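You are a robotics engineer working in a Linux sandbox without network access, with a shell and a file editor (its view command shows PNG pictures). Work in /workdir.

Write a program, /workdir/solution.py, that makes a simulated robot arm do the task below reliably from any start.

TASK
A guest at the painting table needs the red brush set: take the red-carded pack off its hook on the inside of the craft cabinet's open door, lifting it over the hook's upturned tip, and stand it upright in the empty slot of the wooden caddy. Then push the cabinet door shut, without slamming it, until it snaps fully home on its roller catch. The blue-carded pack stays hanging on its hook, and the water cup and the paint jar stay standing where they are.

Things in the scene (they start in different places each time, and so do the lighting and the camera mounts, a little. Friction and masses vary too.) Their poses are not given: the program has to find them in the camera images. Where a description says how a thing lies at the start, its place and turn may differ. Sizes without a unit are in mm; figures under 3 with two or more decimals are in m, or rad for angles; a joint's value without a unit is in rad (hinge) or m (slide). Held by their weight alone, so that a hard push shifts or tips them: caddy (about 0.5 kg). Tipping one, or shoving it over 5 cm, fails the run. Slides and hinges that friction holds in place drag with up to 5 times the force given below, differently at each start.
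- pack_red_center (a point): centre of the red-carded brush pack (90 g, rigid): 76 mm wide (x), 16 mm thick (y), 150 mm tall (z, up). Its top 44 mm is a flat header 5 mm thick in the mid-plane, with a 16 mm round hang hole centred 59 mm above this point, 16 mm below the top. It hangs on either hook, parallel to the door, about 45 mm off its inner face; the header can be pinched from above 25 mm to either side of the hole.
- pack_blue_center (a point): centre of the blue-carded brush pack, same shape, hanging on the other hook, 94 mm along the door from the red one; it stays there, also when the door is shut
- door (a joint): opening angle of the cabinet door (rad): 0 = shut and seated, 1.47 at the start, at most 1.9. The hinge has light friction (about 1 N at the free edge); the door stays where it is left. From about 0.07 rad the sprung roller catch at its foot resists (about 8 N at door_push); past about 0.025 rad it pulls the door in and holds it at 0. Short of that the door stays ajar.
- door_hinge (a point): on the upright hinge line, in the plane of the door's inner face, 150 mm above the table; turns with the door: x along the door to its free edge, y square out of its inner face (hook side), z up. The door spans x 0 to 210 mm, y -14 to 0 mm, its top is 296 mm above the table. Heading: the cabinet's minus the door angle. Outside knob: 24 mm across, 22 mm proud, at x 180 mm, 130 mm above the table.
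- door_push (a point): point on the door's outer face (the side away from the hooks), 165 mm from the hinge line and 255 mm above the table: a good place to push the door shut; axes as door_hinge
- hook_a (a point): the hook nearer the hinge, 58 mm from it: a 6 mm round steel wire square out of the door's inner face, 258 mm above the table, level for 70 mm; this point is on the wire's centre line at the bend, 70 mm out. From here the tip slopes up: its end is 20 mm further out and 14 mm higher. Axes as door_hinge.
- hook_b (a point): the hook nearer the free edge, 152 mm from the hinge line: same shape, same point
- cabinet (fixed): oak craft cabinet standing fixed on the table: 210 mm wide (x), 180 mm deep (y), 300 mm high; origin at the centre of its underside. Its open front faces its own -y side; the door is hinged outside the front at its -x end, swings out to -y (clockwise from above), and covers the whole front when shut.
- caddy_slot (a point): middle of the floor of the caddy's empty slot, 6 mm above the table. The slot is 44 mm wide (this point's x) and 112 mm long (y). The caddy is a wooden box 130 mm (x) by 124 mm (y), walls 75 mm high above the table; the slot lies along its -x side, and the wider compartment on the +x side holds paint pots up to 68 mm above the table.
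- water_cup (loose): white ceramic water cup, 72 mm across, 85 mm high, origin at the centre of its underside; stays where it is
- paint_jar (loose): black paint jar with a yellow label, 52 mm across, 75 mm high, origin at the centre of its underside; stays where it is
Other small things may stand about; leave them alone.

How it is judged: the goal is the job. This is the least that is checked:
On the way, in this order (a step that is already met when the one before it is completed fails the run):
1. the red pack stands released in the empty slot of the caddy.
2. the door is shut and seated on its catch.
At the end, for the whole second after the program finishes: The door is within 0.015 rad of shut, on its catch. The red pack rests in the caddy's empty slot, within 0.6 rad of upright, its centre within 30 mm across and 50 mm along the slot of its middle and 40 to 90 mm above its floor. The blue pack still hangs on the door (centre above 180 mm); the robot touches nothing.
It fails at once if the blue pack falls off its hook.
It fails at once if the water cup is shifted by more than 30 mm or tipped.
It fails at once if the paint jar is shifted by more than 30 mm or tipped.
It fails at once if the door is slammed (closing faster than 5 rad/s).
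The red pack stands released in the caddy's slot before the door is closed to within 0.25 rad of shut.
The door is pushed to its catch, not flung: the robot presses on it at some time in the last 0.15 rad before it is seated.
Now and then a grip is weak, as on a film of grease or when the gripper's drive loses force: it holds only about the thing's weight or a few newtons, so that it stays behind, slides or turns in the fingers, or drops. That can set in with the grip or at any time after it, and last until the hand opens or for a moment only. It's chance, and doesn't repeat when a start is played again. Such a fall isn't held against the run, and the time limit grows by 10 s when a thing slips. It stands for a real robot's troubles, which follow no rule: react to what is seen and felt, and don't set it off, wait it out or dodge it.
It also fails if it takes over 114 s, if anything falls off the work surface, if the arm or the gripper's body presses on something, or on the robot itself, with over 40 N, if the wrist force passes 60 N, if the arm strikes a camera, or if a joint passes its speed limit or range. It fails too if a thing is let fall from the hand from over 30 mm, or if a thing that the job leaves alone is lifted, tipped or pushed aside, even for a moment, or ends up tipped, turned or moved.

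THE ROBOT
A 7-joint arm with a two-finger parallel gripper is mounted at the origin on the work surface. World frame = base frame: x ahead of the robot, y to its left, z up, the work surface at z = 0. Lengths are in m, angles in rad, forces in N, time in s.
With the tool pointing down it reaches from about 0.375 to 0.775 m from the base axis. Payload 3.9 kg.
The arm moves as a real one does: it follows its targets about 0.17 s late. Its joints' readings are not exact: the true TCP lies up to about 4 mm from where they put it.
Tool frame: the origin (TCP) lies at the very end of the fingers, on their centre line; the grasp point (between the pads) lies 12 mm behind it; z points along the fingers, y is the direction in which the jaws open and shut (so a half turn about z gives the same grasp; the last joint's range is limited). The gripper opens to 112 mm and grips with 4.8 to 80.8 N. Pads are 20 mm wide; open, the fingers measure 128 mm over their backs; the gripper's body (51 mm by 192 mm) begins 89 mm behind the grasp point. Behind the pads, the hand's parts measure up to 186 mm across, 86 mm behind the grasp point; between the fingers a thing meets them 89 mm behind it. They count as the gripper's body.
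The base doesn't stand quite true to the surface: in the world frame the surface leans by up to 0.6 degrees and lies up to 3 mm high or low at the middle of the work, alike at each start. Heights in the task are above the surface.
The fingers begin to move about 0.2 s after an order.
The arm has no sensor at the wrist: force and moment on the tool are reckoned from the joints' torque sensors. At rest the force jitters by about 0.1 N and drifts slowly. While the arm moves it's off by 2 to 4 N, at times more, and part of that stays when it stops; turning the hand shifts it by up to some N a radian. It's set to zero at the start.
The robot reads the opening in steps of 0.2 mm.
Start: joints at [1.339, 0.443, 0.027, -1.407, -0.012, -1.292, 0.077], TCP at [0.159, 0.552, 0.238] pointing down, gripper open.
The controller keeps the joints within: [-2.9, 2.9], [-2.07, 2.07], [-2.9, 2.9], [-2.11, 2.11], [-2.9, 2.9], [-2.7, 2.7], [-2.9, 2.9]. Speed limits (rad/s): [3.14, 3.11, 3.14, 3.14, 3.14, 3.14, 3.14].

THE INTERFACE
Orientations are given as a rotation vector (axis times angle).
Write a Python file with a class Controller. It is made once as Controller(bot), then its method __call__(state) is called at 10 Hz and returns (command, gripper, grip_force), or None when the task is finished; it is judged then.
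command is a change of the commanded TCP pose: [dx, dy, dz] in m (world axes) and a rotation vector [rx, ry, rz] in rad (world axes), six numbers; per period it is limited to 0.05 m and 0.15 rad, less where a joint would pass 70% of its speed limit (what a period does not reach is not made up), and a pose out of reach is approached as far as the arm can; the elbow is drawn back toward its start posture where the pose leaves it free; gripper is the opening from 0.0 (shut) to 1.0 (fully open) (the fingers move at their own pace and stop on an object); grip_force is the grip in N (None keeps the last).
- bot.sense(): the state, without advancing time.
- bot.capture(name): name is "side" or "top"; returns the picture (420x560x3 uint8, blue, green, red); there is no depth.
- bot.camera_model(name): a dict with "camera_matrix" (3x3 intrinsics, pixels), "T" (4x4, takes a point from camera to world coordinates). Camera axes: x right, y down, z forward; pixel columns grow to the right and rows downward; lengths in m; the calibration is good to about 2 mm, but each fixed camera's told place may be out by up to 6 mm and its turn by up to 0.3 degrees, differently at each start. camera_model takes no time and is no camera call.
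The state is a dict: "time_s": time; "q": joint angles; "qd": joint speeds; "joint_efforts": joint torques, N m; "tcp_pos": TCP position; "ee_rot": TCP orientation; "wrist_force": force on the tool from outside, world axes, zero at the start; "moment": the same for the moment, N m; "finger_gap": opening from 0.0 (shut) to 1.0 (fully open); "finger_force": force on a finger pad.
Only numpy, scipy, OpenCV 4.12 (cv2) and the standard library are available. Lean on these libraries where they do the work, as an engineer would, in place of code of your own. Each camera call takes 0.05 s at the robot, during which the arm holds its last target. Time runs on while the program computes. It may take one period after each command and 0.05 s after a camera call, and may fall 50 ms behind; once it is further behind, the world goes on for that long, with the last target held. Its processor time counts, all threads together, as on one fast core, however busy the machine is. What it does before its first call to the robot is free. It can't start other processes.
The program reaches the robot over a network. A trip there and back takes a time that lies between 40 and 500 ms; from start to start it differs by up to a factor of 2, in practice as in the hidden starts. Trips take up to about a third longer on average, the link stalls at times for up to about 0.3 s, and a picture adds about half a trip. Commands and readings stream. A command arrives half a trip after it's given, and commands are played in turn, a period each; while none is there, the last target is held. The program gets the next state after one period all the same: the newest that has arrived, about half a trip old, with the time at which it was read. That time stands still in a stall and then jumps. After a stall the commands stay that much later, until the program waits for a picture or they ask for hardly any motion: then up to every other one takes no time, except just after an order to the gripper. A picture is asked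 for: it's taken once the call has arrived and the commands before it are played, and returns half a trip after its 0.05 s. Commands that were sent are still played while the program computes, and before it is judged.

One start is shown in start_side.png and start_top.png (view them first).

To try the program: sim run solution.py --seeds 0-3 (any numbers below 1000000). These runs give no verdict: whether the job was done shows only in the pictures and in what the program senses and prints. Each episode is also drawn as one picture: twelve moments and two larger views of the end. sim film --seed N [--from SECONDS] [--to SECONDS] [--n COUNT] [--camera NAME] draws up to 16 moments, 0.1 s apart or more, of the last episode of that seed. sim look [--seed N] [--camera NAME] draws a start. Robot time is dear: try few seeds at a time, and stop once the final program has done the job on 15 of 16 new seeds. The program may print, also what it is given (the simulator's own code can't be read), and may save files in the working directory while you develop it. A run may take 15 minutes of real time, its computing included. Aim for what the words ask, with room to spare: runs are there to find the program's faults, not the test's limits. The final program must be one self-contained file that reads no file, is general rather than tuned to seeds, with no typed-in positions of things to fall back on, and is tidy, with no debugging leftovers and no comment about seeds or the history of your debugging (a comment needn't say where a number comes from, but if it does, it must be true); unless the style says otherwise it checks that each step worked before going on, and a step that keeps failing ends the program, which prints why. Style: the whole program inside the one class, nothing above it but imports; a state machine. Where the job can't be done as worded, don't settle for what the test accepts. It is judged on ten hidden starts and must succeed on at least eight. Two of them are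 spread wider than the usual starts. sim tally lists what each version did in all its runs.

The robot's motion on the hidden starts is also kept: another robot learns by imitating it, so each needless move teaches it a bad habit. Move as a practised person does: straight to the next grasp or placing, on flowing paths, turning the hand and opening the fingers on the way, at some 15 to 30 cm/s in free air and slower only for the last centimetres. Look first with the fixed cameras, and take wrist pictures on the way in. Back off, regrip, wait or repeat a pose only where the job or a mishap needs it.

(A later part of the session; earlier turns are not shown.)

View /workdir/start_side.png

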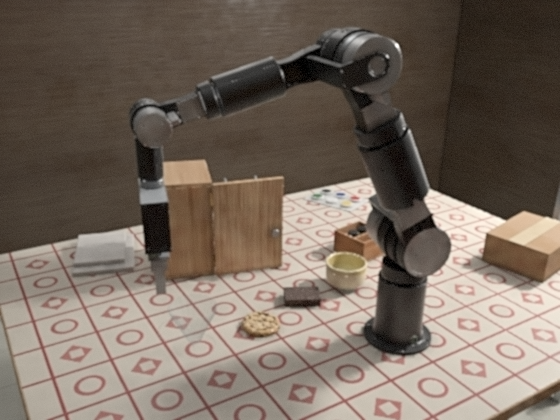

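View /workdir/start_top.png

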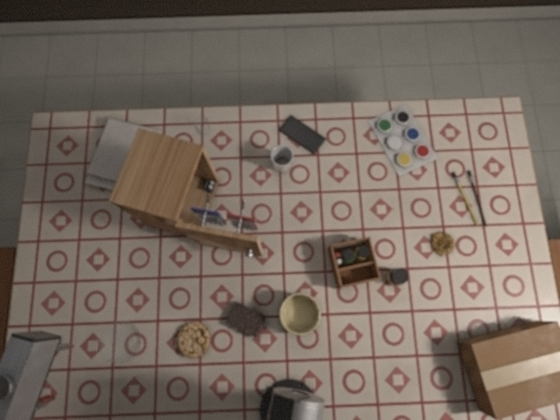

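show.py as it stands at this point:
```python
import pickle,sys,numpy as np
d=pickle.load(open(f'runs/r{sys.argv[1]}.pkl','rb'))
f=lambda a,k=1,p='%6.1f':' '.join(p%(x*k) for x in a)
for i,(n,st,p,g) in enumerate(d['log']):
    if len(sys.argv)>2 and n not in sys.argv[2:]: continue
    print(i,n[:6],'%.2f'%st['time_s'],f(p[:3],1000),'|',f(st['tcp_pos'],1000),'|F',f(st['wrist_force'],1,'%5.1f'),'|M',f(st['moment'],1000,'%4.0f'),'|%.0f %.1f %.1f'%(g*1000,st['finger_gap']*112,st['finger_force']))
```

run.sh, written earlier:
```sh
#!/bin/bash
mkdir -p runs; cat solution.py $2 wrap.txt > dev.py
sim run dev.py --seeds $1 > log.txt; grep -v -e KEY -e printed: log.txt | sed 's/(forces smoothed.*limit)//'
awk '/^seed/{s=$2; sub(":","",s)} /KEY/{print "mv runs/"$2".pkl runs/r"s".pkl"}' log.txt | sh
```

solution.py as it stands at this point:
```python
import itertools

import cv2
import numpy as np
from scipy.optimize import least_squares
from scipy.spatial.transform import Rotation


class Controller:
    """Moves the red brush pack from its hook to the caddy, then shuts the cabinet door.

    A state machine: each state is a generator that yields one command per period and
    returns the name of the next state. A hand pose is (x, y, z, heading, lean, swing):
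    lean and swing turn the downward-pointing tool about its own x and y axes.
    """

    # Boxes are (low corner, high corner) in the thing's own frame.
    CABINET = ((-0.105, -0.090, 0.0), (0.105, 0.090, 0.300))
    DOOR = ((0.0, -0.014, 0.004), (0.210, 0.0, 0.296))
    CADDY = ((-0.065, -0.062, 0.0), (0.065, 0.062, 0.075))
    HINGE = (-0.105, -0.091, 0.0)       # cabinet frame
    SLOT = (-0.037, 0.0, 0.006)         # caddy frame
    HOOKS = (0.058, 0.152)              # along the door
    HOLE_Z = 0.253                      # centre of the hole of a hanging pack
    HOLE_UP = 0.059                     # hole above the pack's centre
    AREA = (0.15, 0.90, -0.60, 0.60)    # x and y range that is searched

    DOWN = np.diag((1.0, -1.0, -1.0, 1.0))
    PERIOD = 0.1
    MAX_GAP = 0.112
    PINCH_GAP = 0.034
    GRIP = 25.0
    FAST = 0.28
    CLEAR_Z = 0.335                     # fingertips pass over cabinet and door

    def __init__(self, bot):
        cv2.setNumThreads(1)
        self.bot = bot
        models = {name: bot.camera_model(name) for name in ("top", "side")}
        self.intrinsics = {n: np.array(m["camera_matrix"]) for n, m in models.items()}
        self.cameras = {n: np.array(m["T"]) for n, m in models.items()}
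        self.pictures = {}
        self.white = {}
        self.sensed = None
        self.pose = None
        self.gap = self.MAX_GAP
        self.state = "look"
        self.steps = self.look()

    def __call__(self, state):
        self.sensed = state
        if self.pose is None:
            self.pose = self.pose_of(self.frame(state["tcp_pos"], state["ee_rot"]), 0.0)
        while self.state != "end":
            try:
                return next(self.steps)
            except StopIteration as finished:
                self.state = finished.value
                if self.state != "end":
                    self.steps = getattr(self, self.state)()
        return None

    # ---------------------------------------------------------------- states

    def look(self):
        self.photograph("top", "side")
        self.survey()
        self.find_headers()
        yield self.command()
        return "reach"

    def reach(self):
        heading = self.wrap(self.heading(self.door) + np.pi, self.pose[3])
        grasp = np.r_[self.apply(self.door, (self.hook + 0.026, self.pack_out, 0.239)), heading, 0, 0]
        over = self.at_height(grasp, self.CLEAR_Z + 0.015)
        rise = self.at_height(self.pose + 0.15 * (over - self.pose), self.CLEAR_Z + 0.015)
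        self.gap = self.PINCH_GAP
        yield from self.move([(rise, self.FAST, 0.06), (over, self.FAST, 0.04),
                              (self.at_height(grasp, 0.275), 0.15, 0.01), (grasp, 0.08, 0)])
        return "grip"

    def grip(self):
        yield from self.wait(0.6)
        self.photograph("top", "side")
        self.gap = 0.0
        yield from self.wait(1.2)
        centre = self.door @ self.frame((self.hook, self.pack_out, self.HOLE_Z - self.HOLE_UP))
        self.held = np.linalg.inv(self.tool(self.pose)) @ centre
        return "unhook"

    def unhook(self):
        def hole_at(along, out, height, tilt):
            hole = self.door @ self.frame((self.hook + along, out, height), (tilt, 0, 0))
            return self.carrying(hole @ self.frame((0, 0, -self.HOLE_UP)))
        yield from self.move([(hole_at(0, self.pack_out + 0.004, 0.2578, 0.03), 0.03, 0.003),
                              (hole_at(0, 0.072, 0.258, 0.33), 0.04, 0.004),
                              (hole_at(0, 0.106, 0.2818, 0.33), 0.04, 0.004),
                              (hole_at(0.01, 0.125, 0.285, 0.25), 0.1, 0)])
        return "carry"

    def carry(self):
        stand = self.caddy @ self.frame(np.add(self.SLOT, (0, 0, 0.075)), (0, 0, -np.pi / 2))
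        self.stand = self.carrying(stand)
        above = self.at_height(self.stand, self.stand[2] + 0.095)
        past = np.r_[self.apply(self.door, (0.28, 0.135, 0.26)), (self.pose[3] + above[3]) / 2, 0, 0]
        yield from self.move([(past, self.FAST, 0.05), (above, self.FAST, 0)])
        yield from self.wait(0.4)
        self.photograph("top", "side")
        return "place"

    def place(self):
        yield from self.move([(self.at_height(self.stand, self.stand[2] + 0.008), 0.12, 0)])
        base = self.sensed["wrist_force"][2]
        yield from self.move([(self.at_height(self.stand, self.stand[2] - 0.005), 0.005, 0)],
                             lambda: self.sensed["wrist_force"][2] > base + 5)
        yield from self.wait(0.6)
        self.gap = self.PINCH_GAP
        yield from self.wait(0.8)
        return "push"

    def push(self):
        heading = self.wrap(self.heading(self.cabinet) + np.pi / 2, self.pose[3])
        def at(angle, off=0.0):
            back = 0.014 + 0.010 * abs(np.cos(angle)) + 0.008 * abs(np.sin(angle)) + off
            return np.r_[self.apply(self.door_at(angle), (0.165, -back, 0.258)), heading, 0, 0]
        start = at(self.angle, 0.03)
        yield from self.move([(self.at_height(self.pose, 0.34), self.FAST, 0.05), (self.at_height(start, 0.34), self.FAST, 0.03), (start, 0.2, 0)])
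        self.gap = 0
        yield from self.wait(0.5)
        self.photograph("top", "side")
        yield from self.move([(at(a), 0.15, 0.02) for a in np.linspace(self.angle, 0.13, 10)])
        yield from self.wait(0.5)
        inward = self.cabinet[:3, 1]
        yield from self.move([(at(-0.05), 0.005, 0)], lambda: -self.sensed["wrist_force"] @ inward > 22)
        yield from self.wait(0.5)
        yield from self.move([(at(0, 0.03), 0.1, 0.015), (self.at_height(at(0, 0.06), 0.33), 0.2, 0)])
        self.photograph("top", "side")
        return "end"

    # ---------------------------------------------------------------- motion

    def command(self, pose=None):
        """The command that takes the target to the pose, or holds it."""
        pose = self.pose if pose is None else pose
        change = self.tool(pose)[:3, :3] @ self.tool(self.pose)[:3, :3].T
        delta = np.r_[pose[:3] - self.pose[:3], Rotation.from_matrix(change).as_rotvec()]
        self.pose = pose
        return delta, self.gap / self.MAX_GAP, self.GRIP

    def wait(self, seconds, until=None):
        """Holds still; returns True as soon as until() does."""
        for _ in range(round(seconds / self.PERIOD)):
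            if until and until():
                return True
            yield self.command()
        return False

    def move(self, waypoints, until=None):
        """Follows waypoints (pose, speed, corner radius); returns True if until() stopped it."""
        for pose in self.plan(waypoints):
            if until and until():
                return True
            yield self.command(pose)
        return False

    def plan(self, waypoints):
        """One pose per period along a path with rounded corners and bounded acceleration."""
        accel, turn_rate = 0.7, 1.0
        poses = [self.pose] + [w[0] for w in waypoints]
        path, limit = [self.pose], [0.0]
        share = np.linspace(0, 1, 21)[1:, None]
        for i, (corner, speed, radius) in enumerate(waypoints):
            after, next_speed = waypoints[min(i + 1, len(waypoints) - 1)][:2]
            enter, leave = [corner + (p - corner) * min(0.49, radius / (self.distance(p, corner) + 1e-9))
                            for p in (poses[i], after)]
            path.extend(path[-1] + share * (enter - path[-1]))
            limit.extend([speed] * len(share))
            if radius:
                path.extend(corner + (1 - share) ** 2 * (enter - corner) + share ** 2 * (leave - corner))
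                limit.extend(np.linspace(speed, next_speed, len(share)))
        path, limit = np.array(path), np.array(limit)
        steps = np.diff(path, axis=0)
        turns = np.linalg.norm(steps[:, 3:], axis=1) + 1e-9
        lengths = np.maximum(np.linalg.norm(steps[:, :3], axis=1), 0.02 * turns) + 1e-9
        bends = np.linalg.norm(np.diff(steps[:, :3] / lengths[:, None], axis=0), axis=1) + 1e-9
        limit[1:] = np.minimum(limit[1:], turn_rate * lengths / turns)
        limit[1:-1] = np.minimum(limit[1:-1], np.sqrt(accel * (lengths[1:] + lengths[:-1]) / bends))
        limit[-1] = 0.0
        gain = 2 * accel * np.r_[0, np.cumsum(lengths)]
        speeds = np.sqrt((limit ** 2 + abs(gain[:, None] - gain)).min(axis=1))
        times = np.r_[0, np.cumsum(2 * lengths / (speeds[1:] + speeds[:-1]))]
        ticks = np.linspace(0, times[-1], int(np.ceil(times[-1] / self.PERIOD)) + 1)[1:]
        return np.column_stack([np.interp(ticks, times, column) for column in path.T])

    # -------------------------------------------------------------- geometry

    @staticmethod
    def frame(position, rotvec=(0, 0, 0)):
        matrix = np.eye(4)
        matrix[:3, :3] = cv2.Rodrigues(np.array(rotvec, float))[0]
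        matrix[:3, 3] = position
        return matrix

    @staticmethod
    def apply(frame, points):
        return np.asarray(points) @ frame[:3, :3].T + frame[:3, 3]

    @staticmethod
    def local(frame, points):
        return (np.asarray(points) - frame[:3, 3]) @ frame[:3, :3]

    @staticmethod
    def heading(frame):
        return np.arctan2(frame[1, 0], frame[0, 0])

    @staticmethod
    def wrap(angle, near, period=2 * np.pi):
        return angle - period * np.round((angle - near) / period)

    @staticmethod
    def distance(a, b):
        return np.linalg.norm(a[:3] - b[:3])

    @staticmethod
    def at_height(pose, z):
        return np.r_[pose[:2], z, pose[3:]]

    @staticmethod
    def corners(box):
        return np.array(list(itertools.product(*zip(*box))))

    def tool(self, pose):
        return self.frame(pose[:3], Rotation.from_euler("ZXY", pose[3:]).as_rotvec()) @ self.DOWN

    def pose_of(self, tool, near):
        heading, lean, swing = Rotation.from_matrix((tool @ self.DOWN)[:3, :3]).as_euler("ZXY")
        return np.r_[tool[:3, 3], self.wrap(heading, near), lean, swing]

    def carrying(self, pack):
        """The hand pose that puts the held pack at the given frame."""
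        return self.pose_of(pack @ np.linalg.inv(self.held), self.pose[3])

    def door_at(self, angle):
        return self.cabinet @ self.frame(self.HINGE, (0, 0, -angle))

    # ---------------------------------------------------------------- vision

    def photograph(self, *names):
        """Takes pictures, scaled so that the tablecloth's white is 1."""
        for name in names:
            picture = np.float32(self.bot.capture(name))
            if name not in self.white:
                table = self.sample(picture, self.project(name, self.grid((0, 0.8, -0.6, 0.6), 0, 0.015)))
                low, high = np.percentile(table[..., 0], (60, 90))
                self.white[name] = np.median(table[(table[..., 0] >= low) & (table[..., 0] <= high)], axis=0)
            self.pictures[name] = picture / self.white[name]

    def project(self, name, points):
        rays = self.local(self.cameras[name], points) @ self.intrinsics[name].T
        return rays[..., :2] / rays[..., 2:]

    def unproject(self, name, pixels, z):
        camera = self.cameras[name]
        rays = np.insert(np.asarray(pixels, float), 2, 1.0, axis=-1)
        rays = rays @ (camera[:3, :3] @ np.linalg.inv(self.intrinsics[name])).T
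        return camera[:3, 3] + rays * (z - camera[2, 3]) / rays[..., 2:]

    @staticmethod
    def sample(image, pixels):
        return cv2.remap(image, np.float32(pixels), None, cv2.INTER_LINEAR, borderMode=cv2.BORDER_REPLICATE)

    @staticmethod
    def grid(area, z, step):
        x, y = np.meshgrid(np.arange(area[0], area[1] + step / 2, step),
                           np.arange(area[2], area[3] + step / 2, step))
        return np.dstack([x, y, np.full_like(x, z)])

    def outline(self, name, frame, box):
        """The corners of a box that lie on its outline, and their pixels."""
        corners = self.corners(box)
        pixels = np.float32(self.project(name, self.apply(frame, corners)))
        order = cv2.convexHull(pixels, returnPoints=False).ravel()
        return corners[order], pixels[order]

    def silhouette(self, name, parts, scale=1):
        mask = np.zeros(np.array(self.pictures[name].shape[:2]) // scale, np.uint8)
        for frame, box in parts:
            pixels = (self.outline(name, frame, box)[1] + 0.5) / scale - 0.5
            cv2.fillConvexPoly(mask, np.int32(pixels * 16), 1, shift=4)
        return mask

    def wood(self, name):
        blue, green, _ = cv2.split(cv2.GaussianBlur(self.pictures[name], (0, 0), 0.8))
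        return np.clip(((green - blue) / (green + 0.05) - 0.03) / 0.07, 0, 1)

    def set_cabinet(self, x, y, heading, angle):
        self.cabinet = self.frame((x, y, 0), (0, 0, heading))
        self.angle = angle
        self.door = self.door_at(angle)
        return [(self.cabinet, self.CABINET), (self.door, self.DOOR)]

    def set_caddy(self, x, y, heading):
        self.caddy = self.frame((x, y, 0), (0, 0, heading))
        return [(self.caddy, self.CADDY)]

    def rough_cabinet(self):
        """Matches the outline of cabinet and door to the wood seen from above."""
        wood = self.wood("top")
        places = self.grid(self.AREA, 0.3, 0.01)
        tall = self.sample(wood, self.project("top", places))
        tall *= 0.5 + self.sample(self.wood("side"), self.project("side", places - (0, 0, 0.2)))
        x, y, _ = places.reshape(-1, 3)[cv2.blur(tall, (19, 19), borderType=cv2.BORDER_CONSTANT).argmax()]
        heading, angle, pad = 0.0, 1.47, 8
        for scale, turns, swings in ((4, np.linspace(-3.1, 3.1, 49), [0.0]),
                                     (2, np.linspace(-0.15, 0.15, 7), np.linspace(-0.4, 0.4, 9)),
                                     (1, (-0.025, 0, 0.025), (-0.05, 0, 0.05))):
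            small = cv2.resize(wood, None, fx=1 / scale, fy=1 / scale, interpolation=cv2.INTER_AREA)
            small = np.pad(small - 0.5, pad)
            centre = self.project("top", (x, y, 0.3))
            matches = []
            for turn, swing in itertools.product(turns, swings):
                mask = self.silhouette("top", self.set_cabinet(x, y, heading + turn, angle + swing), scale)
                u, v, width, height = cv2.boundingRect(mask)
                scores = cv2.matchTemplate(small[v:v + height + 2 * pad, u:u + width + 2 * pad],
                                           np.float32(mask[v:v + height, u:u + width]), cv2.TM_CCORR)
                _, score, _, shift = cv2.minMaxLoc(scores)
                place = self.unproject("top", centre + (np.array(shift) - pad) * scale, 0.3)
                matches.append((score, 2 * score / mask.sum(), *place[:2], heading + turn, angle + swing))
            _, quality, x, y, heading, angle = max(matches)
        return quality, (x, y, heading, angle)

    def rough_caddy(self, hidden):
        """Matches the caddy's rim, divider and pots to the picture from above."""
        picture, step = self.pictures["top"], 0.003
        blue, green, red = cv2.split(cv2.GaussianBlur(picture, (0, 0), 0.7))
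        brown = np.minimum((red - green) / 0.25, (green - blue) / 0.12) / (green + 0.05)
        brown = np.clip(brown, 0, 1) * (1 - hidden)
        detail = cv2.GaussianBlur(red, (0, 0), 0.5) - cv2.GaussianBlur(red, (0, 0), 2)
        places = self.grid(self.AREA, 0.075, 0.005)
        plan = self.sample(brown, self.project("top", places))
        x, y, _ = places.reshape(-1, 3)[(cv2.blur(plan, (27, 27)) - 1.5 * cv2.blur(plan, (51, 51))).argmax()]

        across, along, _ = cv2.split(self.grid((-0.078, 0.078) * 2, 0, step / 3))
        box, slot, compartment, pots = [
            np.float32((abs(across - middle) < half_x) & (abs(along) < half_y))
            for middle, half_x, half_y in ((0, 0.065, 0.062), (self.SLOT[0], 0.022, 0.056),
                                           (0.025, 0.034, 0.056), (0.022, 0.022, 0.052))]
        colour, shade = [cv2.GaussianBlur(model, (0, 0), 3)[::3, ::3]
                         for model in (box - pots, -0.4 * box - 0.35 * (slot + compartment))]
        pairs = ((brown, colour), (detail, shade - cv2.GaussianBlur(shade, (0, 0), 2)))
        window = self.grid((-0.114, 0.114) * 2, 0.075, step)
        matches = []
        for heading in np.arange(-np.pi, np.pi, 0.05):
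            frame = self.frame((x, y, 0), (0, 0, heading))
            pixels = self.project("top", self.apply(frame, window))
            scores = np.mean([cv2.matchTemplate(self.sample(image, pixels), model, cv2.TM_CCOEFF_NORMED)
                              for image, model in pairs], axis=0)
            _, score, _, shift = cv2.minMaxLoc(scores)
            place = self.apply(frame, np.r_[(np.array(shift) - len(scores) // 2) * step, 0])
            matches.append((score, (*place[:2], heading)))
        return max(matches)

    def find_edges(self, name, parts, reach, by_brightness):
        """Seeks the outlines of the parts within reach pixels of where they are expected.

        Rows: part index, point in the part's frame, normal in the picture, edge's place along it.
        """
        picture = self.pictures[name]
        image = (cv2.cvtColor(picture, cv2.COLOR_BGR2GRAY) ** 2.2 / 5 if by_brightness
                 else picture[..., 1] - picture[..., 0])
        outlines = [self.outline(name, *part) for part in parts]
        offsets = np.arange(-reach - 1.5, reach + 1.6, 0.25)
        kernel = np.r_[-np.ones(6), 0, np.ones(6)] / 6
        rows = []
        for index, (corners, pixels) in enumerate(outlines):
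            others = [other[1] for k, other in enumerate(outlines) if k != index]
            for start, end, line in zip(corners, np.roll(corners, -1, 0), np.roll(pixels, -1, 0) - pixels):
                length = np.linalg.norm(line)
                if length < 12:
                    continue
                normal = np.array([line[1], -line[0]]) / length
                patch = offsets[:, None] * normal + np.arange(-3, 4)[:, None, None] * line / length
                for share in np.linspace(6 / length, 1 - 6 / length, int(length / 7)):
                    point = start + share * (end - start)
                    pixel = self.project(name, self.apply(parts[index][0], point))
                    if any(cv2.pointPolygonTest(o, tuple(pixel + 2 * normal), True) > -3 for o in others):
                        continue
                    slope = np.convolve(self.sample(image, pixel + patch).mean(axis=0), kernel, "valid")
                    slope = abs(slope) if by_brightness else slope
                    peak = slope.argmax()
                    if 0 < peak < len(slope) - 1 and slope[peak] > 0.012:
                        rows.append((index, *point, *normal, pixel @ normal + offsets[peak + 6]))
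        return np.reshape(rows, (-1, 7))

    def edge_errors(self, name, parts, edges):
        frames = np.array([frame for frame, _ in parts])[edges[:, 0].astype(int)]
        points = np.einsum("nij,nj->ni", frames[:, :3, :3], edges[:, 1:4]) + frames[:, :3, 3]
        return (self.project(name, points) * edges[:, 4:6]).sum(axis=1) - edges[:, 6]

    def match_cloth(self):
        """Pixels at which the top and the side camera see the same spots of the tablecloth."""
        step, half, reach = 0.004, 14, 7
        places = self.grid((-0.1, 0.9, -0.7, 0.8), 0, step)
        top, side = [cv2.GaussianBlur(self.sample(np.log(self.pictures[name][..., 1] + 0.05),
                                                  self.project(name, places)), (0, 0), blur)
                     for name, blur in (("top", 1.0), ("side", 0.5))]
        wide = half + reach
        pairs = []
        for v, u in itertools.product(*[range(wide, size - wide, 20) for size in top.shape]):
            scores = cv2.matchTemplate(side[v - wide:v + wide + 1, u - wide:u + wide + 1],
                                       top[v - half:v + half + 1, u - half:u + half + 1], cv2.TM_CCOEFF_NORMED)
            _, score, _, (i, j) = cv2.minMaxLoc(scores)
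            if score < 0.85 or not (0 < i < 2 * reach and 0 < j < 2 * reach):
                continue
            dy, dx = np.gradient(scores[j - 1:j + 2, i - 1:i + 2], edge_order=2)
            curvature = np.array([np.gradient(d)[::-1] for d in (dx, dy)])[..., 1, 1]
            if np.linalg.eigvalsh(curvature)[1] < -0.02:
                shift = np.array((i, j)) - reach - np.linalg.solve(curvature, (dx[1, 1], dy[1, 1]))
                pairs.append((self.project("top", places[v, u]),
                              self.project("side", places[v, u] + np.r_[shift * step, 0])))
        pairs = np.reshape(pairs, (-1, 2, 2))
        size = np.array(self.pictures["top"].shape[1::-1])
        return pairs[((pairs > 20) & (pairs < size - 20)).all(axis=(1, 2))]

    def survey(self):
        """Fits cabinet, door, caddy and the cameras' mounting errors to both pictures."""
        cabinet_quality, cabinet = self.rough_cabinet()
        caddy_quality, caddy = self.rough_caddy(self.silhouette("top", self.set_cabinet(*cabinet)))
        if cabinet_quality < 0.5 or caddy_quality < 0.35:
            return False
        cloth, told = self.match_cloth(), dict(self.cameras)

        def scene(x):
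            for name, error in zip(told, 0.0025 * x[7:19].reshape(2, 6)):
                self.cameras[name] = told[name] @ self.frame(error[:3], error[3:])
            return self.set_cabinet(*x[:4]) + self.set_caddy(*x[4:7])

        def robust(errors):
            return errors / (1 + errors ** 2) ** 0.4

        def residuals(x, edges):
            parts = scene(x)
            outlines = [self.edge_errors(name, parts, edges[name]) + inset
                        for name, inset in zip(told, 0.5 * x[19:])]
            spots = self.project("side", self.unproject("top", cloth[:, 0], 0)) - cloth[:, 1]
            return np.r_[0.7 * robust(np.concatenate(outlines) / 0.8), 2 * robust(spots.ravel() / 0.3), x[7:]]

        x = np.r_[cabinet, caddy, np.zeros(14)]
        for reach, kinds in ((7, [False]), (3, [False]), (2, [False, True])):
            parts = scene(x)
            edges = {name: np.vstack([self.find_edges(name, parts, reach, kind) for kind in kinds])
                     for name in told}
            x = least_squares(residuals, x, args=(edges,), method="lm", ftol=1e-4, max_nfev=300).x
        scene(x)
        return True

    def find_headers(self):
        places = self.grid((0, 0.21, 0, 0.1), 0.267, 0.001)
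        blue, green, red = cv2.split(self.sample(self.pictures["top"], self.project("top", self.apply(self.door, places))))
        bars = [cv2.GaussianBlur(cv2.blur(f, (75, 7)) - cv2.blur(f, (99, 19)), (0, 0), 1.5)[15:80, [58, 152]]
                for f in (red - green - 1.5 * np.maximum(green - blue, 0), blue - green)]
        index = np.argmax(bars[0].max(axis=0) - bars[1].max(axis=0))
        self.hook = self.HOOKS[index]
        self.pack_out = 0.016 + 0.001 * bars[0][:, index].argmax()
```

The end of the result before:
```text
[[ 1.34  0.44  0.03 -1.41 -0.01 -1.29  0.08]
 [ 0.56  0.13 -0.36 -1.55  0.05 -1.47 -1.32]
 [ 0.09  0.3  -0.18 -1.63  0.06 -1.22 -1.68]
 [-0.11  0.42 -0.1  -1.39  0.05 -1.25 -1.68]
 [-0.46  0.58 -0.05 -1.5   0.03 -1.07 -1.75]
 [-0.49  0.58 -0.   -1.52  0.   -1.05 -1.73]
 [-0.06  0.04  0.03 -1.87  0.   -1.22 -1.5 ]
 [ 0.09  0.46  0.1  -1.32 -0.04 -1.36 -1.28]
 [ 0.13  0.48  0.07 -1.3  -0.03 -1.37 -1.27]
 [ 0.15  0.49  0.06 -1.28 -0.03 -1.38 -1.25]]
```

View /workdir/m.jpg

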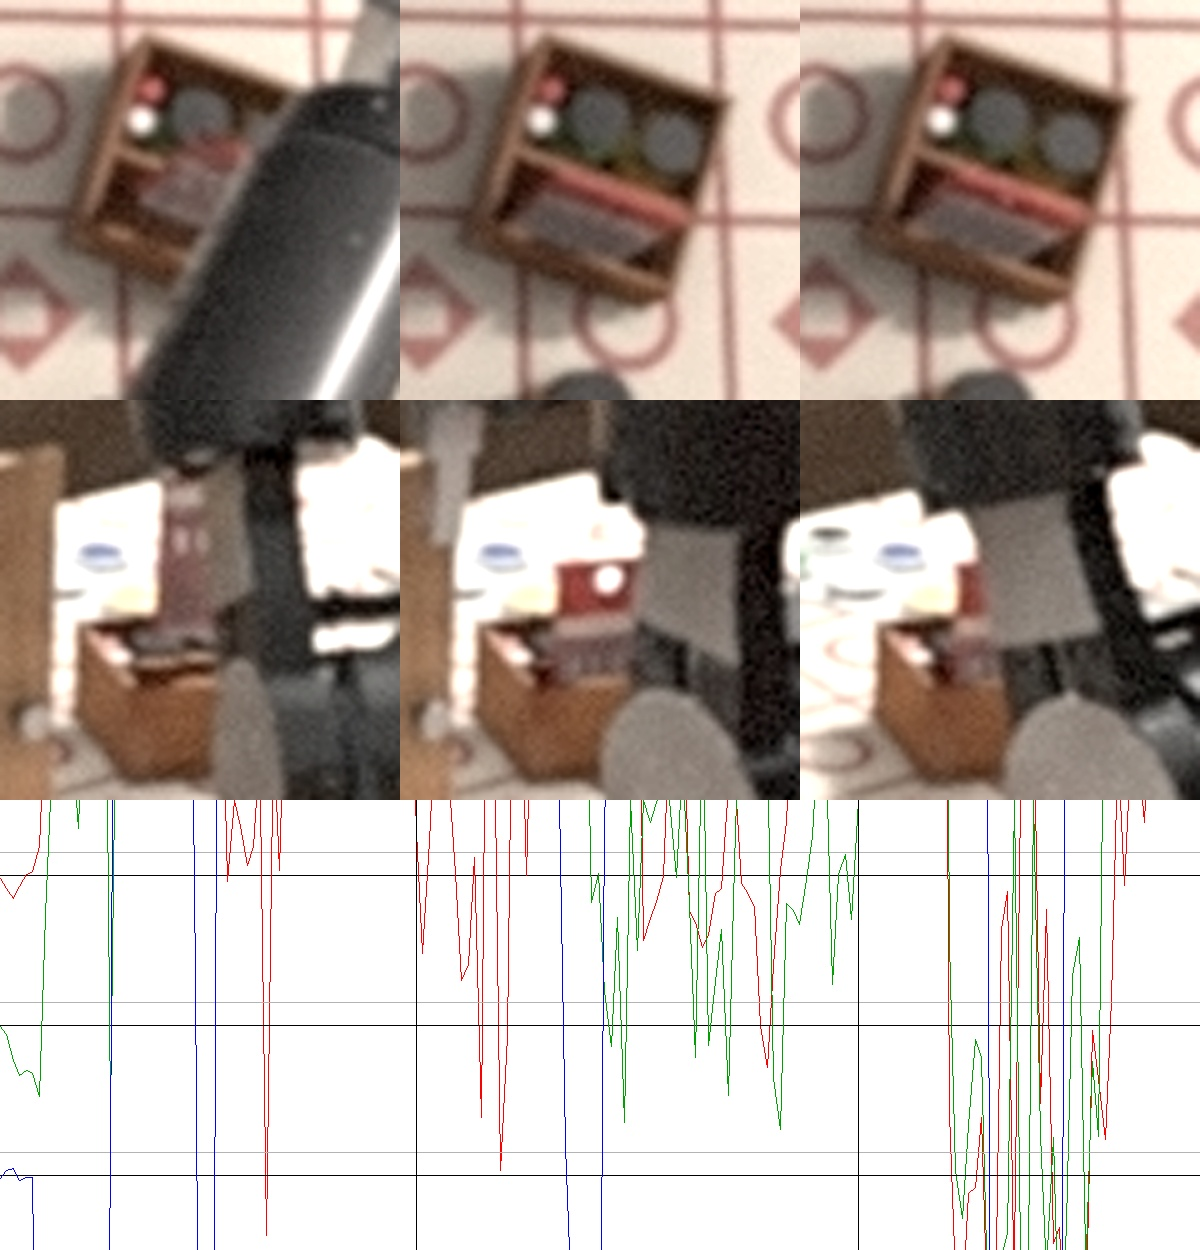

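```bash
cd /workdir; cat > t6.py <<'E'
import pickle,numpy as np,cv2,sys
from scipy.spatial.transform import Rotation as R
np.set_printoptions(precision=3,suppress=True,linewidth=200)
d=pickle.load(open('runs/r0.pkl','rb')); L=[l[1] for l in d['log']]
Rr=R.from_rotvec([l['ee_rot'] for l in L]).inv()
F=Rr.apply([l['wrist_force'] for l in L]);M=Rr.apply([l['moment'] for l in L])
i=np.r_[0:50,148:184]; A=np.linalg.lstsq(F[i],M[i],rcond=None)[0]; print(A)
r=M-F@A
for k in range(0,184,6): print(k,d['log'][k][0],r[k:k+6].mean(0),r[k:k+6].std(0),L[k]['joint_efforts'][4:])
E
python3 t6.py
```

```text
[[ 0.     0.159  0.04 ]
 [-0.169 -0.004  0.011]
 [-0.045 -0.01   0.001]]
0 look [ 0.002  0.002 -0.003] [0.006 0.01  0.005] [-0.718 -0.004  0.009]
6 reach [-0.001 -0.022 -0.009] [0.012 0.016 0.006] [-0.574 -0.702 -0.406]
12 reach [-0.029 -0.019 -0.003] [0.019 0.02  0.013] [ 0.85  -1.85  -0.634]
18 reach [-0.     0.006 -0.003] [0.014 0.007 0.009] [ 0.462  1.292 -0.679]
24 reach [-0.001  0.01   0.004] [0.011 0.015 0.015] [-0.024  1.637 -0.728]
30 reach [0.019 0.02  0.011] [0.012 0.034 0.027] [ 0.615  0.198 -0.694]
36 reach [0.023 0.012 0.002] [0.016 0.026 0.009] [ 1.218  2.669 -0.509]
42 grip [0.015 0.009 0.002] [0.01  0.007 0.006] [-1.278  2.454  0.182]
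48 grip [0.001 0.006 0.005] [0.005 0.01  0.007] [-2.949  2.149  0.486]
54 grip [-0.001  0.006  0.006] [0.014 0.007 0.006] [-3.014  1.742  0.481]
60 unhook [ 0.058 -0.013  0.   ] [0.052 0.018 0.014] [-2.961  1.925  0.46 ]
66 unhook [ 0.274 -0.022 -0.015] [0.082 0.007 0.004] [-1.506  3.267  0.271]
72 unhook [ 0.443 -0.029 -0.017] [0.024 0.019 0.016] [ 1.383  3.559 -0.444]
78 unhook [ 0.444 -0.03  -0.013] [0.031 0.009 0.01 ] [1.082 0.841 0.582]
84 carry [ 0.334 -0.041 -0.023] [0.086 0.007 0.008] [-3.183  0.588 -0.506]
90 carry [ 0.124  0.001 -0.004] [0.059 0.02  0.018] [-3.267 -0.742  0.442]
96 carry [0.056 0.007 0.013] [0.01  0.032 0.02 ] [ 0.897  1.37  -0.582]
102 place [ 0.05  -0.021  0.002] [0.013 0.009 0.01 ] [-2.616  1.833  0.519]
108 place [ 0.07  -0.008  0.003] [0.008 0.009 0.007] [-2.418  1.793  0.518]
114 place [ 0.059 -0.022 -0.003] [0.005 0.01  0.006] [-2.427  1.647  0.543]
120 place [ 0.058 -0.014 -0.002] [0.008 0.013 0.007] [-2.617  1.259  0.503]
126 place [ 0.058 -0.017 -0.003] [0.011 0.004 0.009] [-2.577  1.685  0.497]
132 place [-0.434  0.066 -0.002] [0.238 0.041 0.011] [-2.424  1.596  0.508]
138 place [-1.067 -0.052  0.008] [0.113 0.02  0.007] [-1.634  3.065  0.514]
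144 place [-0.434 -0.035 -0.   ] [0.614 0.034 0.014] [-1.555  3.263  0.469]
150 push [ 0.014  0.004 -0.001] [0.018 0.013 0.006] [-2.501  1.155  0.538]
156 push [ 0.005 -0.003 -0.002] [0.014 0.016 0.012] [-2.316 -1.895  0.586]
162 push [-0.011  0.018  0.008] [0.022 0.034 0.026] [-2.321 -1.464  0.5  ]
168 push [-0.038 -0.029 -0.017] [0.039 0.032 0.013] [1.262 1.284 0.57 ]
174 push [ 0.02   0.001 -0.006] [0.021 0.025 0.014] [0.848 2.264 0.543]
180 push [-0.038 -0.031  0.016] [0.044 0.059 0.033] [ 0.982  1.766 -0.5  ]
```

```bash
cd /workdir; cat > states.txt <<'E'
    # ---------------------------------------------------------------- states

    def look(self):
        """Finds the furniture and the red pack."""
        self.photograph("top", "side")
        if not self.survey():
            return self.give_up("the cabinet or the caddy is not to be seen")
        self.before = self.before or dict(self.pictures)
        yield self.command()
        if self.find_hanging_pack():
            return "reach"
        return self.give_up("the red pack is not to be seen")

    def reach(self):
        """Goes over the cabinet and down astride the header, beside the hook."""
        # Of the two equal grasps, take the one that leaves the last joint room at the caddy.
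        heading = self.wrap(self.heading(self.door), self.pose[3], np.pi)
        at_caddy = self.wrap(self.heading(self.caddy) + np.pi / 2, heading, np.pi)
        wrist = at_caddy - self.bearing(self.apply(self.caddy, self.SLOT))
        if abs(wrist) > self.WRIST_RANGE:
            heading -= np.copysign(np.pi, wrist)
        grasp = np.r_[self.apply(self.door, (self.hook + 0.026, self.pack_out, 0.238)), heading, 0, 0]
        self.gap, self.force = self.PINCH_GAP, self.FIRM_GRIP
        yield from self.move(self.over_cabinet(grasp)
                             + [(self.at_height(grasp, 0.275), 0.18, 0.01), (grasp, 0.09, 0)])
        return "pinch"

    def pinch(self):
        self.gap = 0.0
        yield from self.wait(2.5, lambda: self.sensed["finger_force"] > 2 and self.opening() < 0.008)
        if not 0.003 < self.opening() < 0.008:
            return self.mishap("the fingers missed the header")
        pack = self.door @ self.frame((self.hook, self.pack_out, self.HOLE_Z - self.HOLE_UP))
        self.held = np.linalg.inv(self.tool(self.pose)) @ pack
        return "unhook"

    def unhook(self):
        """Leads the hole along the wire and over its tip, and flows on to above the slot.

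        The pack is tilted on the way, which gives the hole more play on the sloping tip.
        """
        def hole_at(along, out, height, tilt):
            hole = self.door @ self.frame((along, out, height), (tilt, 0, 0))
            return self.carrying(hole @ self.frame((0, 0, -self.HOLE_UP)))

        above = self.carrying(self.in_slot(self.HOVER))
        target = self.local(self.door, self.apply(self.caddy, self.SLOT))
        free = hole_at(self.hook + 0.012, 0.130, 0.284, 0.22)
        path = [(hole_at(self.hook, self.pack_out + 0.004, 0.2575, 0.03), 0.04, 0.003),
                (hole_at(self.hook, 0.072, 0.2578, 0.3), 0.05, 0.004),
                (hole_at(self.hook, 0.104, 0.2802, 0.3), 0.05, 0.004),
                (free, 0.15, 0.015)]
        for x, y in self.detour((self.hook, 0.13), target, ((0.22, 0.135), (0.28, 0.04), (0.28, -0.07))):
            heading = free[3] if y > 0.1 else above[3]
            path.append((np.r_[hole_at(x, y, 0.265, 0)[:3], heading, 0, 0], self.FAST, 0.04))
        self.route = iter(self.plan(path + [(above, self.FAST, 0)]))
        for pose in self.route:
            yield self.command(pose)
            if self.distance(pose, free) < 0.015:
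                break
        return "carry"

    def carry(self):
        for pose in self.route:
            if self.empty():
                return self.mishap("the pack slipped out of the fingers")
            yield self.command(pose)
        return "insert"

    def insert(self):
        """Looks how the pack sits in the fingers, and lowers it until it stands on the slot's floor."""
        self.photograph("top", "side")
        if self.empty():
            return self.mishap("the pack slipped out of the fingers")
        self.force = self.SOFT_GRIP
        yield from self.move([(self.carrying(self.in_slot(0.012)), 0.16, 0.004),
                              (self.carrying(self.in_slot(0.001)), 0.04, 0)])

        def standing():
            return self.sensed["wrist_force"][2] > 3.5

        yield from self.move([(self.carrying(self.in_slot(-0.004)), 0.003, 0)], standing)
        if not (yield from self.wait(self.lag, standing)):
            print("no touchdown")
        return "release"

    def release(self):
        self.gap = self.opening() + 0.024
        yield from self.wait(0.4)
        return "go_to_door"

    def go_to_door(self):
        """Goes round the door's free edge to its outer face, and checks on the pack from there."""
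        start = self.pushing(self.angle, 0.025)
        corners = self.detour(self.local(self.door, self.pose[:3]), self.local(self.door, start[:3]),
                              ((0.25, 0.12), (0.26, -0.05)))
        path = [(self.at_height(self.pose, 0.24), self.FAST, 0.04)]
        path += [(np.r_[self.apply(self.door, (x, y, start[2])), start[3:]], self.FAST, 0.04) for x, y in corners]
        for pose in self.plan(path + [(start, self.FAST, 0)]):
            if pose[2] > 0.2:
                self.gap, self.force = 0.0, self.FIRM_GRIP
            yield self.command(pose)
        self.photograph("top")
        return "shut"

    def shut(self):
        """Swings the door to its catch, then creeps on until it snaps in or is felt to be home."""
        resisted = False

        def seated():
            nonlocal resisted
            if self.local(self.cabinet, self.sensed["tcp_pos"])[1] < self.local(self.cabinet, self.pushing(0, 0.012)[:3])[1]:
                return False
            resisted = resisted or self.sensed["finger_force"] > 2.2
            return (resisted and self.sensed["finger_force"] < 0.5) or self.load() > 22

        arc = [(self.pushing(angle), 0.18, 0.02) for angle in np.linspace(self.angle, 0.14, 10)]
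        arc[0] = (arc[0][0], 0.1, 0.005)
        path = arc + [(self.pushing(0, 0.003), 0.04, 0.001), (self.pushing(0, -0.016), 0.0045 / self.lag, 0)]
        yield from self.move(path, lambda: seated() or self.load() > 35)
        self.latched = yield from self.wait(self.lag, seated)
        return "leave"

    def leave(self):
        away = self.pose + np.r_[-0.04 * self.cabinet[:3, 1] + (0, 0, 0.01), 0, 0, 0]
        yield from self.move([(away, 0.15, 0)])
        yield from self.wait(0.3)
        self.photograph("top", "side")
        print("latched", self.latched)
        return "end"

    def stand_back(self):
        """Lets go and takes the arm out of the cameras' view."""
        self.gap = self.PINCH_GAP
        yield from self.wait(0.4)
        yield from self.move([(self.at_height(self.pose, self.CLEAR_Z), self.FAST, 0.03),
                              (self.at_height(self.home, self.CLEAR_Z), self.FAST, 0)])
        return "look"

    def mishap(self, what):
        print(f"Looking again: {what}.")
        return "stand_back"

    def give_up(self, why):
        print(f"Giving up: {why}.")
        return "end"

    # ---------------------------------------------------------------- senses

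    def opening(self):
        return self.sensed["finger_gap"] * self.MAX_GAP

    def empty(self):
        return self.opening() < 0.002

    def load(self):
        return np.linalg.norm(self.sensed["wrist_force"])

    # ----------------------------------------------------------------- paths

    def over_cabinet(self, target):
        """Waypoints that climb and pass over the cabinet to above the target."""
        over = self.at_height(target, self.CLEAR_Z)
        rise = self.pose + (over - self.pose) * min(0.5, 0.08 / self.distance(over, self.pose))
        return [(self.at_height(rise, self.CLEAR_Z), self.FAST, 0.06), (over, self.FAST, 0.04)]

    @staticmethod
    def detour(start, target, corners):
        """Those of the corners (door frame, clockwise) that a taut path to the target has to round."""
        needed = []
        for corner in corners:
            if np.linalg.det([np.subtract(target[:2], start[:2]), np.subtract(corner, start[:2])]) > 0 \
                    and corner[1] < start[1] + 0.01 and corner[1] > target[1] - 0.01:
                needed.append(corner)
                start = corner
        return needed

    def in_slot(self, height):
        """Frame of the held pack, upright, with its bottom at a height above the slot's floor."""
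        now = self.heading(self.tool(self.pose) @ self.held)
        heading = self.wrap(self.heading(self.caddy) + np.pi / 2, now, np.pi)
        return self.frame(self.apply(self.caddy, self.SLOT) + (0, 0, 0.075 + height), (0, 0, heading))

    def pushing(self, angle, clearance=0.0):
        """Pose of the shut fingers against the outer face of the door at an angle."""
        fingers = 0.010 * abs(np.cos(angle)) + 0.008 * abs(np.sin(angle))
        point = self.apply(self.door_at(angle), (0.165, self.DOOR[0][1] - fingers - clearance, 0.258))
        return np.r_[point, self.wrap(self.heading(self.cabinet) + np.pi / 2, self.pose[3], np.pi), 0, 0]

E
python3 - <<'E'
s=open('solution.py').read()
a=s.index("    # ---------------------------------------------------------------- states"); b=s.index("    # ---------------------------------------------------------------- motion")
s=s[:a]+open('states.txt').read()+s[b:]
s=s.replace("    GRIP = 25.0\n","    FIRM_GRIP = 25.0\n    SOFT_GRIP = 12.0                    # lets the pack yield if it meets the caddy early\n    WRIST_RANGE = 2.7\n    HOVER = 0.1                         # pack above the slot's floor before it goes in\n").replace("self.GRIP","self.force").replace("CLEAR_Z = 0.335","CLEAR_Z = 0.35 ")
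s=s.replace("        self.gap = self.MAX_GAP\n","        self.gap = self.MAX_GAP\n        self.force = self.FIRM_GRIP\n        self.before = {}\n        self.lag = 0.7\n")
s=s.replace("            self.pose = self.pose_of(self.frame(state","            self.home = self.pose = self.pose_of(self.frame(state")
s=s.replace("def find_headers","def find_hanging_pack")+"        print('hook',index,bars[0].max(axis=0),bars[1].max(axis=0))\n        return bars[0][:, index].max() > 0.035\n"
s=s.replace("    @staticmethod\n    def wrap","    @staticmethod\n    def bearing(point):\n        return np.arctan2(point[1], point[0])\n\n    @staticmethod\n    def wrap")
s=s.replace("        self.before = self.before or","        if self.before: self.find_hanging_pack(); return 'end'\n        self.before = self.before or")
open('solution.py','w').write(s)
E
bash run.sh 1-4 | grep -v drawn; python3 show.py 1 unhook carry insert release shut leave | cut -c1-87,105-
```

```text
seed 1: ran (21.37 s, 0.38 s of it while the program computed)
  peaks : {'wrist_N': 26.94, 'joint_speed': 0.36}
    hook 0 [0.0830746  0.00098664] [0.02433085 0.06368463]
    latched True
    look@0.0 reach@1.4 pinch@4.4 unhook@5.3 carry@7.0 insert@9.1 release@12.3 go_to_door@12.7 shut@14.5 leave@17.9 end@18.7
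seed 2: ran (20.87 s, 0.38 s of it while the program computed)
  peaks : {'wrist_N': 20.63, 'joint_speed': 0.3}
    hook 1 [0.0068403  0.05635637] [0.05759406 0.00909739]
    latched True
    look@0.0 reach@1.2 pinch@4.7 unhook@5.5 carry@7.2 insert@8.6 release@11.7 go_to_door@12.1 shut@14.4 leave@17.6 end@18.4
seed 3: ran (21.97 s, 0.38 s of it while the program computed)
  peaks : {'wrist_N': 23.92, 'joint_speed': 0.35}
    hook 1 [0.01888772 0.07723962] [0.06497083 0.00997502]
    latched True
    look@0.0 reach@1.1 pinch@4.8 unhook@5.6 carry@7.3 insert@8.7 release@11.5 go_to_door@11.9 shut@13.7 leave@19.0 end@19.9
seed 4: ran (24.25 s, 0.37 s of it while the program computed)
  peaks : {'wrist_N': 20.82, 'joint_speed': 0.25}
    hook 0 [ 0.06996543 -0.0020799 ] [0.01805784 0.04806461]
    latched True
    look@0.0 reach@1.5 pinch@4.9 unhook@6.0 carry@7.6 insert@9.5 release@13.4 go_to_door@13.8 shut@16.0 leave@20.7 end@21.4
4 run
40 unhook 5.34  490.8  187.8  240.0 |  489.4  187.5  238.5 |F   2.7   5.4   3.9 |M  494 24.9
41 unhook 5.42  493.5  190.0  242.3 |  489.5  187.6  238.5 |F   1.9   3.4   6.3 |M   95 25.0
42 unhook 5.53  497.3  193.0  242.7 |  489.5  187.7  238.3 |F   1.7   4.4   9.7 |M  360 25.0
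43 unhook 5.63  501.1  196.1  242.9 |  489.6  187.7  238.2 |F   0.2   3.9  12.1 |M  309 25.0
44 unhook 5.74  505.0  199.2  243.0 |  489.6  187.7  238.1 |F  -1.1   3.6  14.7 |M  315 25.0
45 unhook 5.83  508.9  202.3  243.2 |  489.7  187.7  238.0 |F   0.3   3.7  17.1 |M  396 25.0
46 unhook 5.94  512.7  205.4  243.3 |  490.2  187.9  237.9 |F  -2.5   4.2  15.6 |M  420 25.0
47 unhook 6.03  516.5  208.4  244.3 |  492.6  188.4  238.2 |F  -0.4   3.2   7.2 |M  113 25.0
48 unhook 6.12  519.8  211.1  246.8 |  495.8  191.1  238.4 |F   0.3   3.0   3.8 |M  -62 25.0
49 unhook 6.24  523.0  213.6  249.6 |  499.7  195.6  238.6 |F   0.3   2.9   3.4 |M  -16 25.0
50 unhook 6.34  526.2  216.1  252.5 |  503.2  199.6  238.8 |F   0.2   1.3   3.3 |M -272 25.0
51 unhook 6.44  529.3  218.7  255.3 |  507.1  203.3  239.2 |F   1.2   1.6   4.6 |M -314 25.0
52 unhook 6.53  532.5  221.2  258.2 |  510.2  205.8  239.5 |F   1.5   0.8   3.9 |M -325 25.0
53 unhook 6.64  535.7  223.7  261.0 |  513.9  209.1  240.2 |F   1.1   3.2   0.4 |M -146 25.0
54 unhook 6.74  538.8  226.3  263.8 |  516.9  211.3  242.3 |F   0.8   3.2  -0.0 |M -132 25.0
55 unhook 6.80  546.2  229.2  266.5 |  517.5  211.7  242.8 |F   0.2   2.8  -1.8 |M -229 25.0
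56 unhook 6.93  560.3  231.8  268.2 |  524.7  214.5  250.3 |F   1.9   4.0  -0.6 |M -165 25.0
57 carry 7.04  575.4  225.0  267.8 |  528.8  216.5  257.0 |F   1.3   2.7  -1.2 |M -303 25.0
58 carry 7.14  589.9  207.5  264.9 |  531.7  220.1  260.4 |F  -0.1   2.6  -0.1 |M -180 25.0
59 carry 7.23  607.3  186.3  261.4 |  534.3  223.0  262.1 |F   0.3   2.7  -0.4 |M -184 25.0
60 carry 7.31  624.7  165.1  257.8 |  536.7  224.9  263.5 |F  -0.8   3.0  -0.1 |M -134 25.0
61 carry 7.43  642.0  143.6  254.3 |  543.5  228.1  267.1 |F  -1.6   3.4  -1.2 |M -226 25.0
62 carry 7.51  653.1  118.6  251.4 |  551.3  230.2  269.3 |F  -0.8   4.0   0.6 |M  -40 25.0
63 carry 7.63  653.1   91.7  250.1 |  568.3  228.2  269.6 |F   1.7   5.3   0.5 |M   82 25.0
64 carry 7.74  646.4   69.9  250.0 |  584.2  215.3  267.1 |F   0.7   5.5   0.8 |M  126 25.0
65 carry 7.83  639.2   49.0  250.0 |  597.8  199.9  264.9 |F  -0.0   5.9  -0.0 |M   67 25.0
66 carry 7.93  630.3   25.6  249.5 |  616.6  177.6  261.5 |F   1.5   5.0   0.1 |M   78 25.0
67 carry 8.03  618.9    0.3  248.1 |  633.6  156.2  257.7 |F   1.1   6.5   0.7 |M  228 25.0
68 carry 8.14  605.9  -24.0  245.6 |  647.4  130.8  252.9 |F   3.7   6.3   0.1 |M  126 25.0
69 carry 8.24  592.2  -48.0  242.6 |  651.5  108.2  249.2 |F   2.5   6.5  -1.2 |M  185 25.0
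70 carry 8.32  578.5  -72.0  239.7 |  651.7   86.8  249.1 |F   4.6   5.1  -0.4 |M   96 25.0
71 carry 8.44  564.8  -95.9  236.7 |  643.3   60.3  246.4 |F   2.9   5.0  -1.5 |M   93 25.0
72 carry 8.54  551.1 -119.9  233.8 |  635.4   37.6  245.9 |F   3.1   4.1  -0.8 |M  113 25.0
73 carry 8.64  537.5 -143.8  230.8 |  625.3   13.3  245.2 |F   2.3   3.3  -1.4 |M   22 25.0
74 carry 8.74  525.7 -164.5  228.3 |  613.4  -11.4  243.5 |F   3.5   4.0  -0.5 |M   95 25.0
75 carry 8.82  517.4 -179.0  226.5 |  602.6  -31.6  241.6 |F   1.5   2.9  -0.5 |M   89 25.0
76 carry 8.90  513.3 -186.3  225.6 |  592.6  -49.7  239.7 |F   2.2   3.0  -0.6 |M   86 25.0
77 carry 9.00  510.4 -191.3  225.0 |  579.1  -73.7  237.0 |F   2.5   3.5  -0.7 |M   89 25.0
78 insert 9.13  510.4 -191.3  221.3 |  561.0 -105.8  233.3 |F   2.9   3.3  -0.1 |M  124 25.0
79 insert 10.43  510.4 -191.3  212.1 |  510.6 -191.0  225.7 |F   2.5   3.1  -0.5 |M   88 25.0
80 insert 10.53  510.4 -191.3  197.4 |  510.6 -191.0  225.7 |F   2.5   3.2  -0.4 |M  108 25.0
81 insert 10.60  510.4 -191.3  182.0 |  510.5 -191.0  225.7 |F   2.7   3.2  -0.5 |M  118 25.0
82 insert 10.72  510.4 -191.3  166.7 |  510.5 -191.0  225.7 |F   2.7   3.2  -0.5 |M  100 12.0
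83 insert 10.82  510.4 -191.3  151.4 |  510.4 -191.6  224.7 |F   3.1   3.5   0.1 |M  130 12.0
84 insert 10.92  510.4 -191.3  138.8 |  509.9 -192.8  222.3 |F   2.6   3.3   0.0 |M  100 12.0
85 insert 11.01  510.4 -191.3  132.5 |  510.2 -193.1  217.0 |F   2.3   2.3   1.5 |M  160 12.0
86 insert 11.12  510.4 -191.3  128.7 |  510.8 -192.1  203.3 |F   1.9   2.5   0.1 |M  100 12.0
87 insert 11.20  510.4 -191.3  126.0 |  510.7 -191.9  190.5 |F   1.2   1.6   0.8 |M  170 12.0
88 insert 11.32  510.4 -191.3  125.9 |  510.4 -192.2  173.1 |F   1.8   2.9   0.9 |M  190 12.0
89 insert 11.43  510.4 -191.3  125.7 |  510.5 -192.5  159.8 |F   1.8   1.5   0.5 |M  150 12.0
90 insert 11.52  510.4 -191.3  125.4 |  510.3 -192.4  148.2 |F   2.2   2.2   0.2 |M  140 12.0
91 insert 11.58  510.4 -191.3  125.1 |  510.3 -192.0  141.3 |F   2.4   2.7  -0.2 |M  130 12.0
92 insert 11.72  510.4 -191.3  124.8 |  510.5 -191.1  132.0 |F   1.9   2.0  -0.3 |M  100 12.0
93 insert 11.82  510.4 -191.3  124.5 |  510.7 -190.6  128.5 |F   1.1   1.5  -0.0 |M  100 12.0
94 insert 11.91  510.4 -191.3  124.2 |  510.8 -190.1  127.3 |F   1.8   1.3  -0.0 |M   80 12.0
95 insert 12.03  510.4 -191.3  123.9 |  510.9 -190.2  126.6 |F   2.0   1.1   0.3 |M  100 12.0
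96 insert 12.10  510.4 -191.3  123.6 |  510.8 -190.5  126.2 |F   1.9   1.1   0.5 |M  110 12.0
97 insert 12.22  510.4 -191.3  123.4 |  510.6 -190.7  125.7 |F   1.8   1.8   1.0 |M  160 12.0
98 releas 12.32  510.4 -191.3  123.4 |  510.8 -190.8  125.6 |F   1.2   2.8   9.5 |M  48.0 12.0
99 releas 12.43  510.4 -191.3  123.4 |  511.0 -190.9  125.6 |F   0.5   3.5  15.7 |M  65.0 12.0
100 releas 12.53  510.4 -191.3  123.4 |  511.2 -191.1  125.5 |F   0.2   3.9  21.0 |M  75.0 12.0
101 releas 12.58  510.4 -191.3  123.4 |  511.4 -191.2  125.5 |F  -0.0   4.3  23.0 |M  75.0 12.0
120 shut 14.52  472.2   69.2  258.0 |  485.6  -23.9  254.0 |F   2.0   2.5  -0.1 |M   52 0.0
121 shut 15.20  479.3   74.8  258.0 |  470.2   66.5  258.7 |F   2.6   1.9   0.2 |M   78 0.0
122 shut 15.33  487.1   81.0  258.0 |  469.9   66.8  258.6 |F   2.6   2.0  -0.3 |M   41 0.0
123 shut 15.39  498.8   89.3  258.0 |  469.9   66.8  258.6 |F   2.7   2.0  -0.2 |M   37 0.0
124 shut 15.53  512.8  100.0  258.0 |  469.8   67.0  258.6 |F   2.8   1.9  -0.2 |M   29 0.0
125 shut 15.63  525.6  112.2  258.0 |  469.5   67.7  258.6 |F   2.5   1.5  -0.5 |M  -10 0.0
126 shut 15.72  537.0  125.6  258.0 |  470.5   70.0  259.7 |F   0.4   2.6  -0.6 |M   19 0.0
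127 shut 15.83  546.9  140.2  258.0 |  478.3   74.9  261.1 |F   0.2   3.2  -0.3 |M   41 0.0
128 shut 15.90  555.2  155.8  258.0 |  484.0   78.7  260.7 |F  -0.1   3.5  -1.3 |M  -33 0.0
129 shut 16.03  561.8  172.2  258.0 |  497.0   87.8  259.9 |F  -7.7  -1.7   8.3 |M -597 4.1
130 shut 16.12  566.6  189.1  258.0 |  508.4   96.7  259.9 |F  -5.7  -1.1   7.3 |M -611 4.2
131 shut 16.23  569.5  206.5  258.0 |  521.8  109.7  259.8 |F  -7.1   0.0   9.3 |M -428 4.2
132 shut 16.33  570.6  224.2  258.0 |  532.0  121.5  259.4 |F  -6.4  -1.3   6.5 |M -582 3.8
133 shut 16.43  569.7  241.8  258.0 |  540.8  134.1  259.3 |F  -7.4  -1.0   5.7 |M -590 3.8
134 shut 16.53  567.1  259.1  258.0 |  549.1  148.7  259.1 |F  -7.6  -0.8   4.8 |M -713 3.8
135 shut 16.62  563.9  272.2  258.0 |  555.1  161.6  258.8 |F  -7.3  -1.6   4.0 |M -884 3.8
136 shut 16.73  561.8  279.3  258.0 |  561.6  180.4  258.5 |F  -6.4  -3.6   2.7 |M -1135 3.7
137 shut 16.80  560.5  283.2  258.0 |  564.3  191.5  258.4 |F  -6.5  -4.4   2.8 |M -1215 3.7
138 shut 16.92  559.3  287.0  258.0 |  567.4  211.4  258.2 |F  -4.6  -4.9   1.1 |M -1415 3.6
139 shut 17.03  558.0  290.7  258.0 |  567.6  231.5  258.1 |F  -2.5  -5.4   1.4 |M -1525 3.5
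140 shut 17.12  557.2  292.2  258.0 |  566.3  246.9  258.0 |F  -3.2  -4.7   0.8 |M -1565 3.4
141 shut 17.23  556.9  292.8  258.0 |  563.7  262.4  258.0 |F  -1.4  -4.7  -0.1 |M -1535 3.2
142 shut 17.31  556.6  293.3  258.0 |  562.1  270.1  258.0 |F  -0.1  -5.1  -1.2 |M -1565 2.9
143 shut 17.43  556.2  293.8  258.0 |  559.9  278.6  258.0 |F   0.1  -4.7  -0.9 |M -1435 2.7
144 shut 17.53  555.9  294.4  258.0 |  558.5  282.9  258.1 |F   2.4 -10.4  -1.4 |M -2525 5.3
145 shut 17.63  555.5  294.9  258.0 |  557.4  285.3  258.1 |F   1.4 -11.3  -0.6 |M -2845 6.0
146 shut 17.71  555.2  295.4  258.0 |  556.6  286.9  258.1 |F  -0.6  -8.8  -1.0 |M -2425 4.6
147 shut 17.82  554.9  296.0  258.0 |  555.8  289.4  258.1 |F   1.3  -2.2  -1.4 |M -1145 2.3
148 leave 17.93  556.6  293.2  258.8 |  555.0  292.2  258.3 |F   2.6   2.0  -0.6 |M -125 0.4
149 leave 18.01  561.8  285.0  261.3 |  554.8  293.3  258.5 |F   1.5  -0.1  -1.7 |M -645 1.4
150 leave 18.09  569.3  273.2  264.7 |  554.9  293.4  258.5 |F   1.1  -0.9  -1.3 |M -755 1.5
151 leave 18.23  574.5  265.0  267.2 |  555.0  293.5  258.6 |F   1.2  -3.1  -1.1 |M -10.5 2.2
152 leave 18.32  576.3  262.2  268.0 |  555.0  293.5  258.6 |F   2.1  -4.2  -1.4 |M -12.5 2.8
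153 leave 18.43  576.3  262.2  268.0 |  555.0  293.5  258.6 |F   0.9  -3.9  -2.3 |M -12.5 2.5
154 leave 18.52  576.3  262.2  268.0 |  555.9  294.1  259.2 |F   1.2   0.1  -1.9 |M -535 1.2
155 leave 18.62  576.3  262.2  268.0 |  559.0  294.0  261.3 |F   0.3   5.0  -0.8 |M  145 0.0
```

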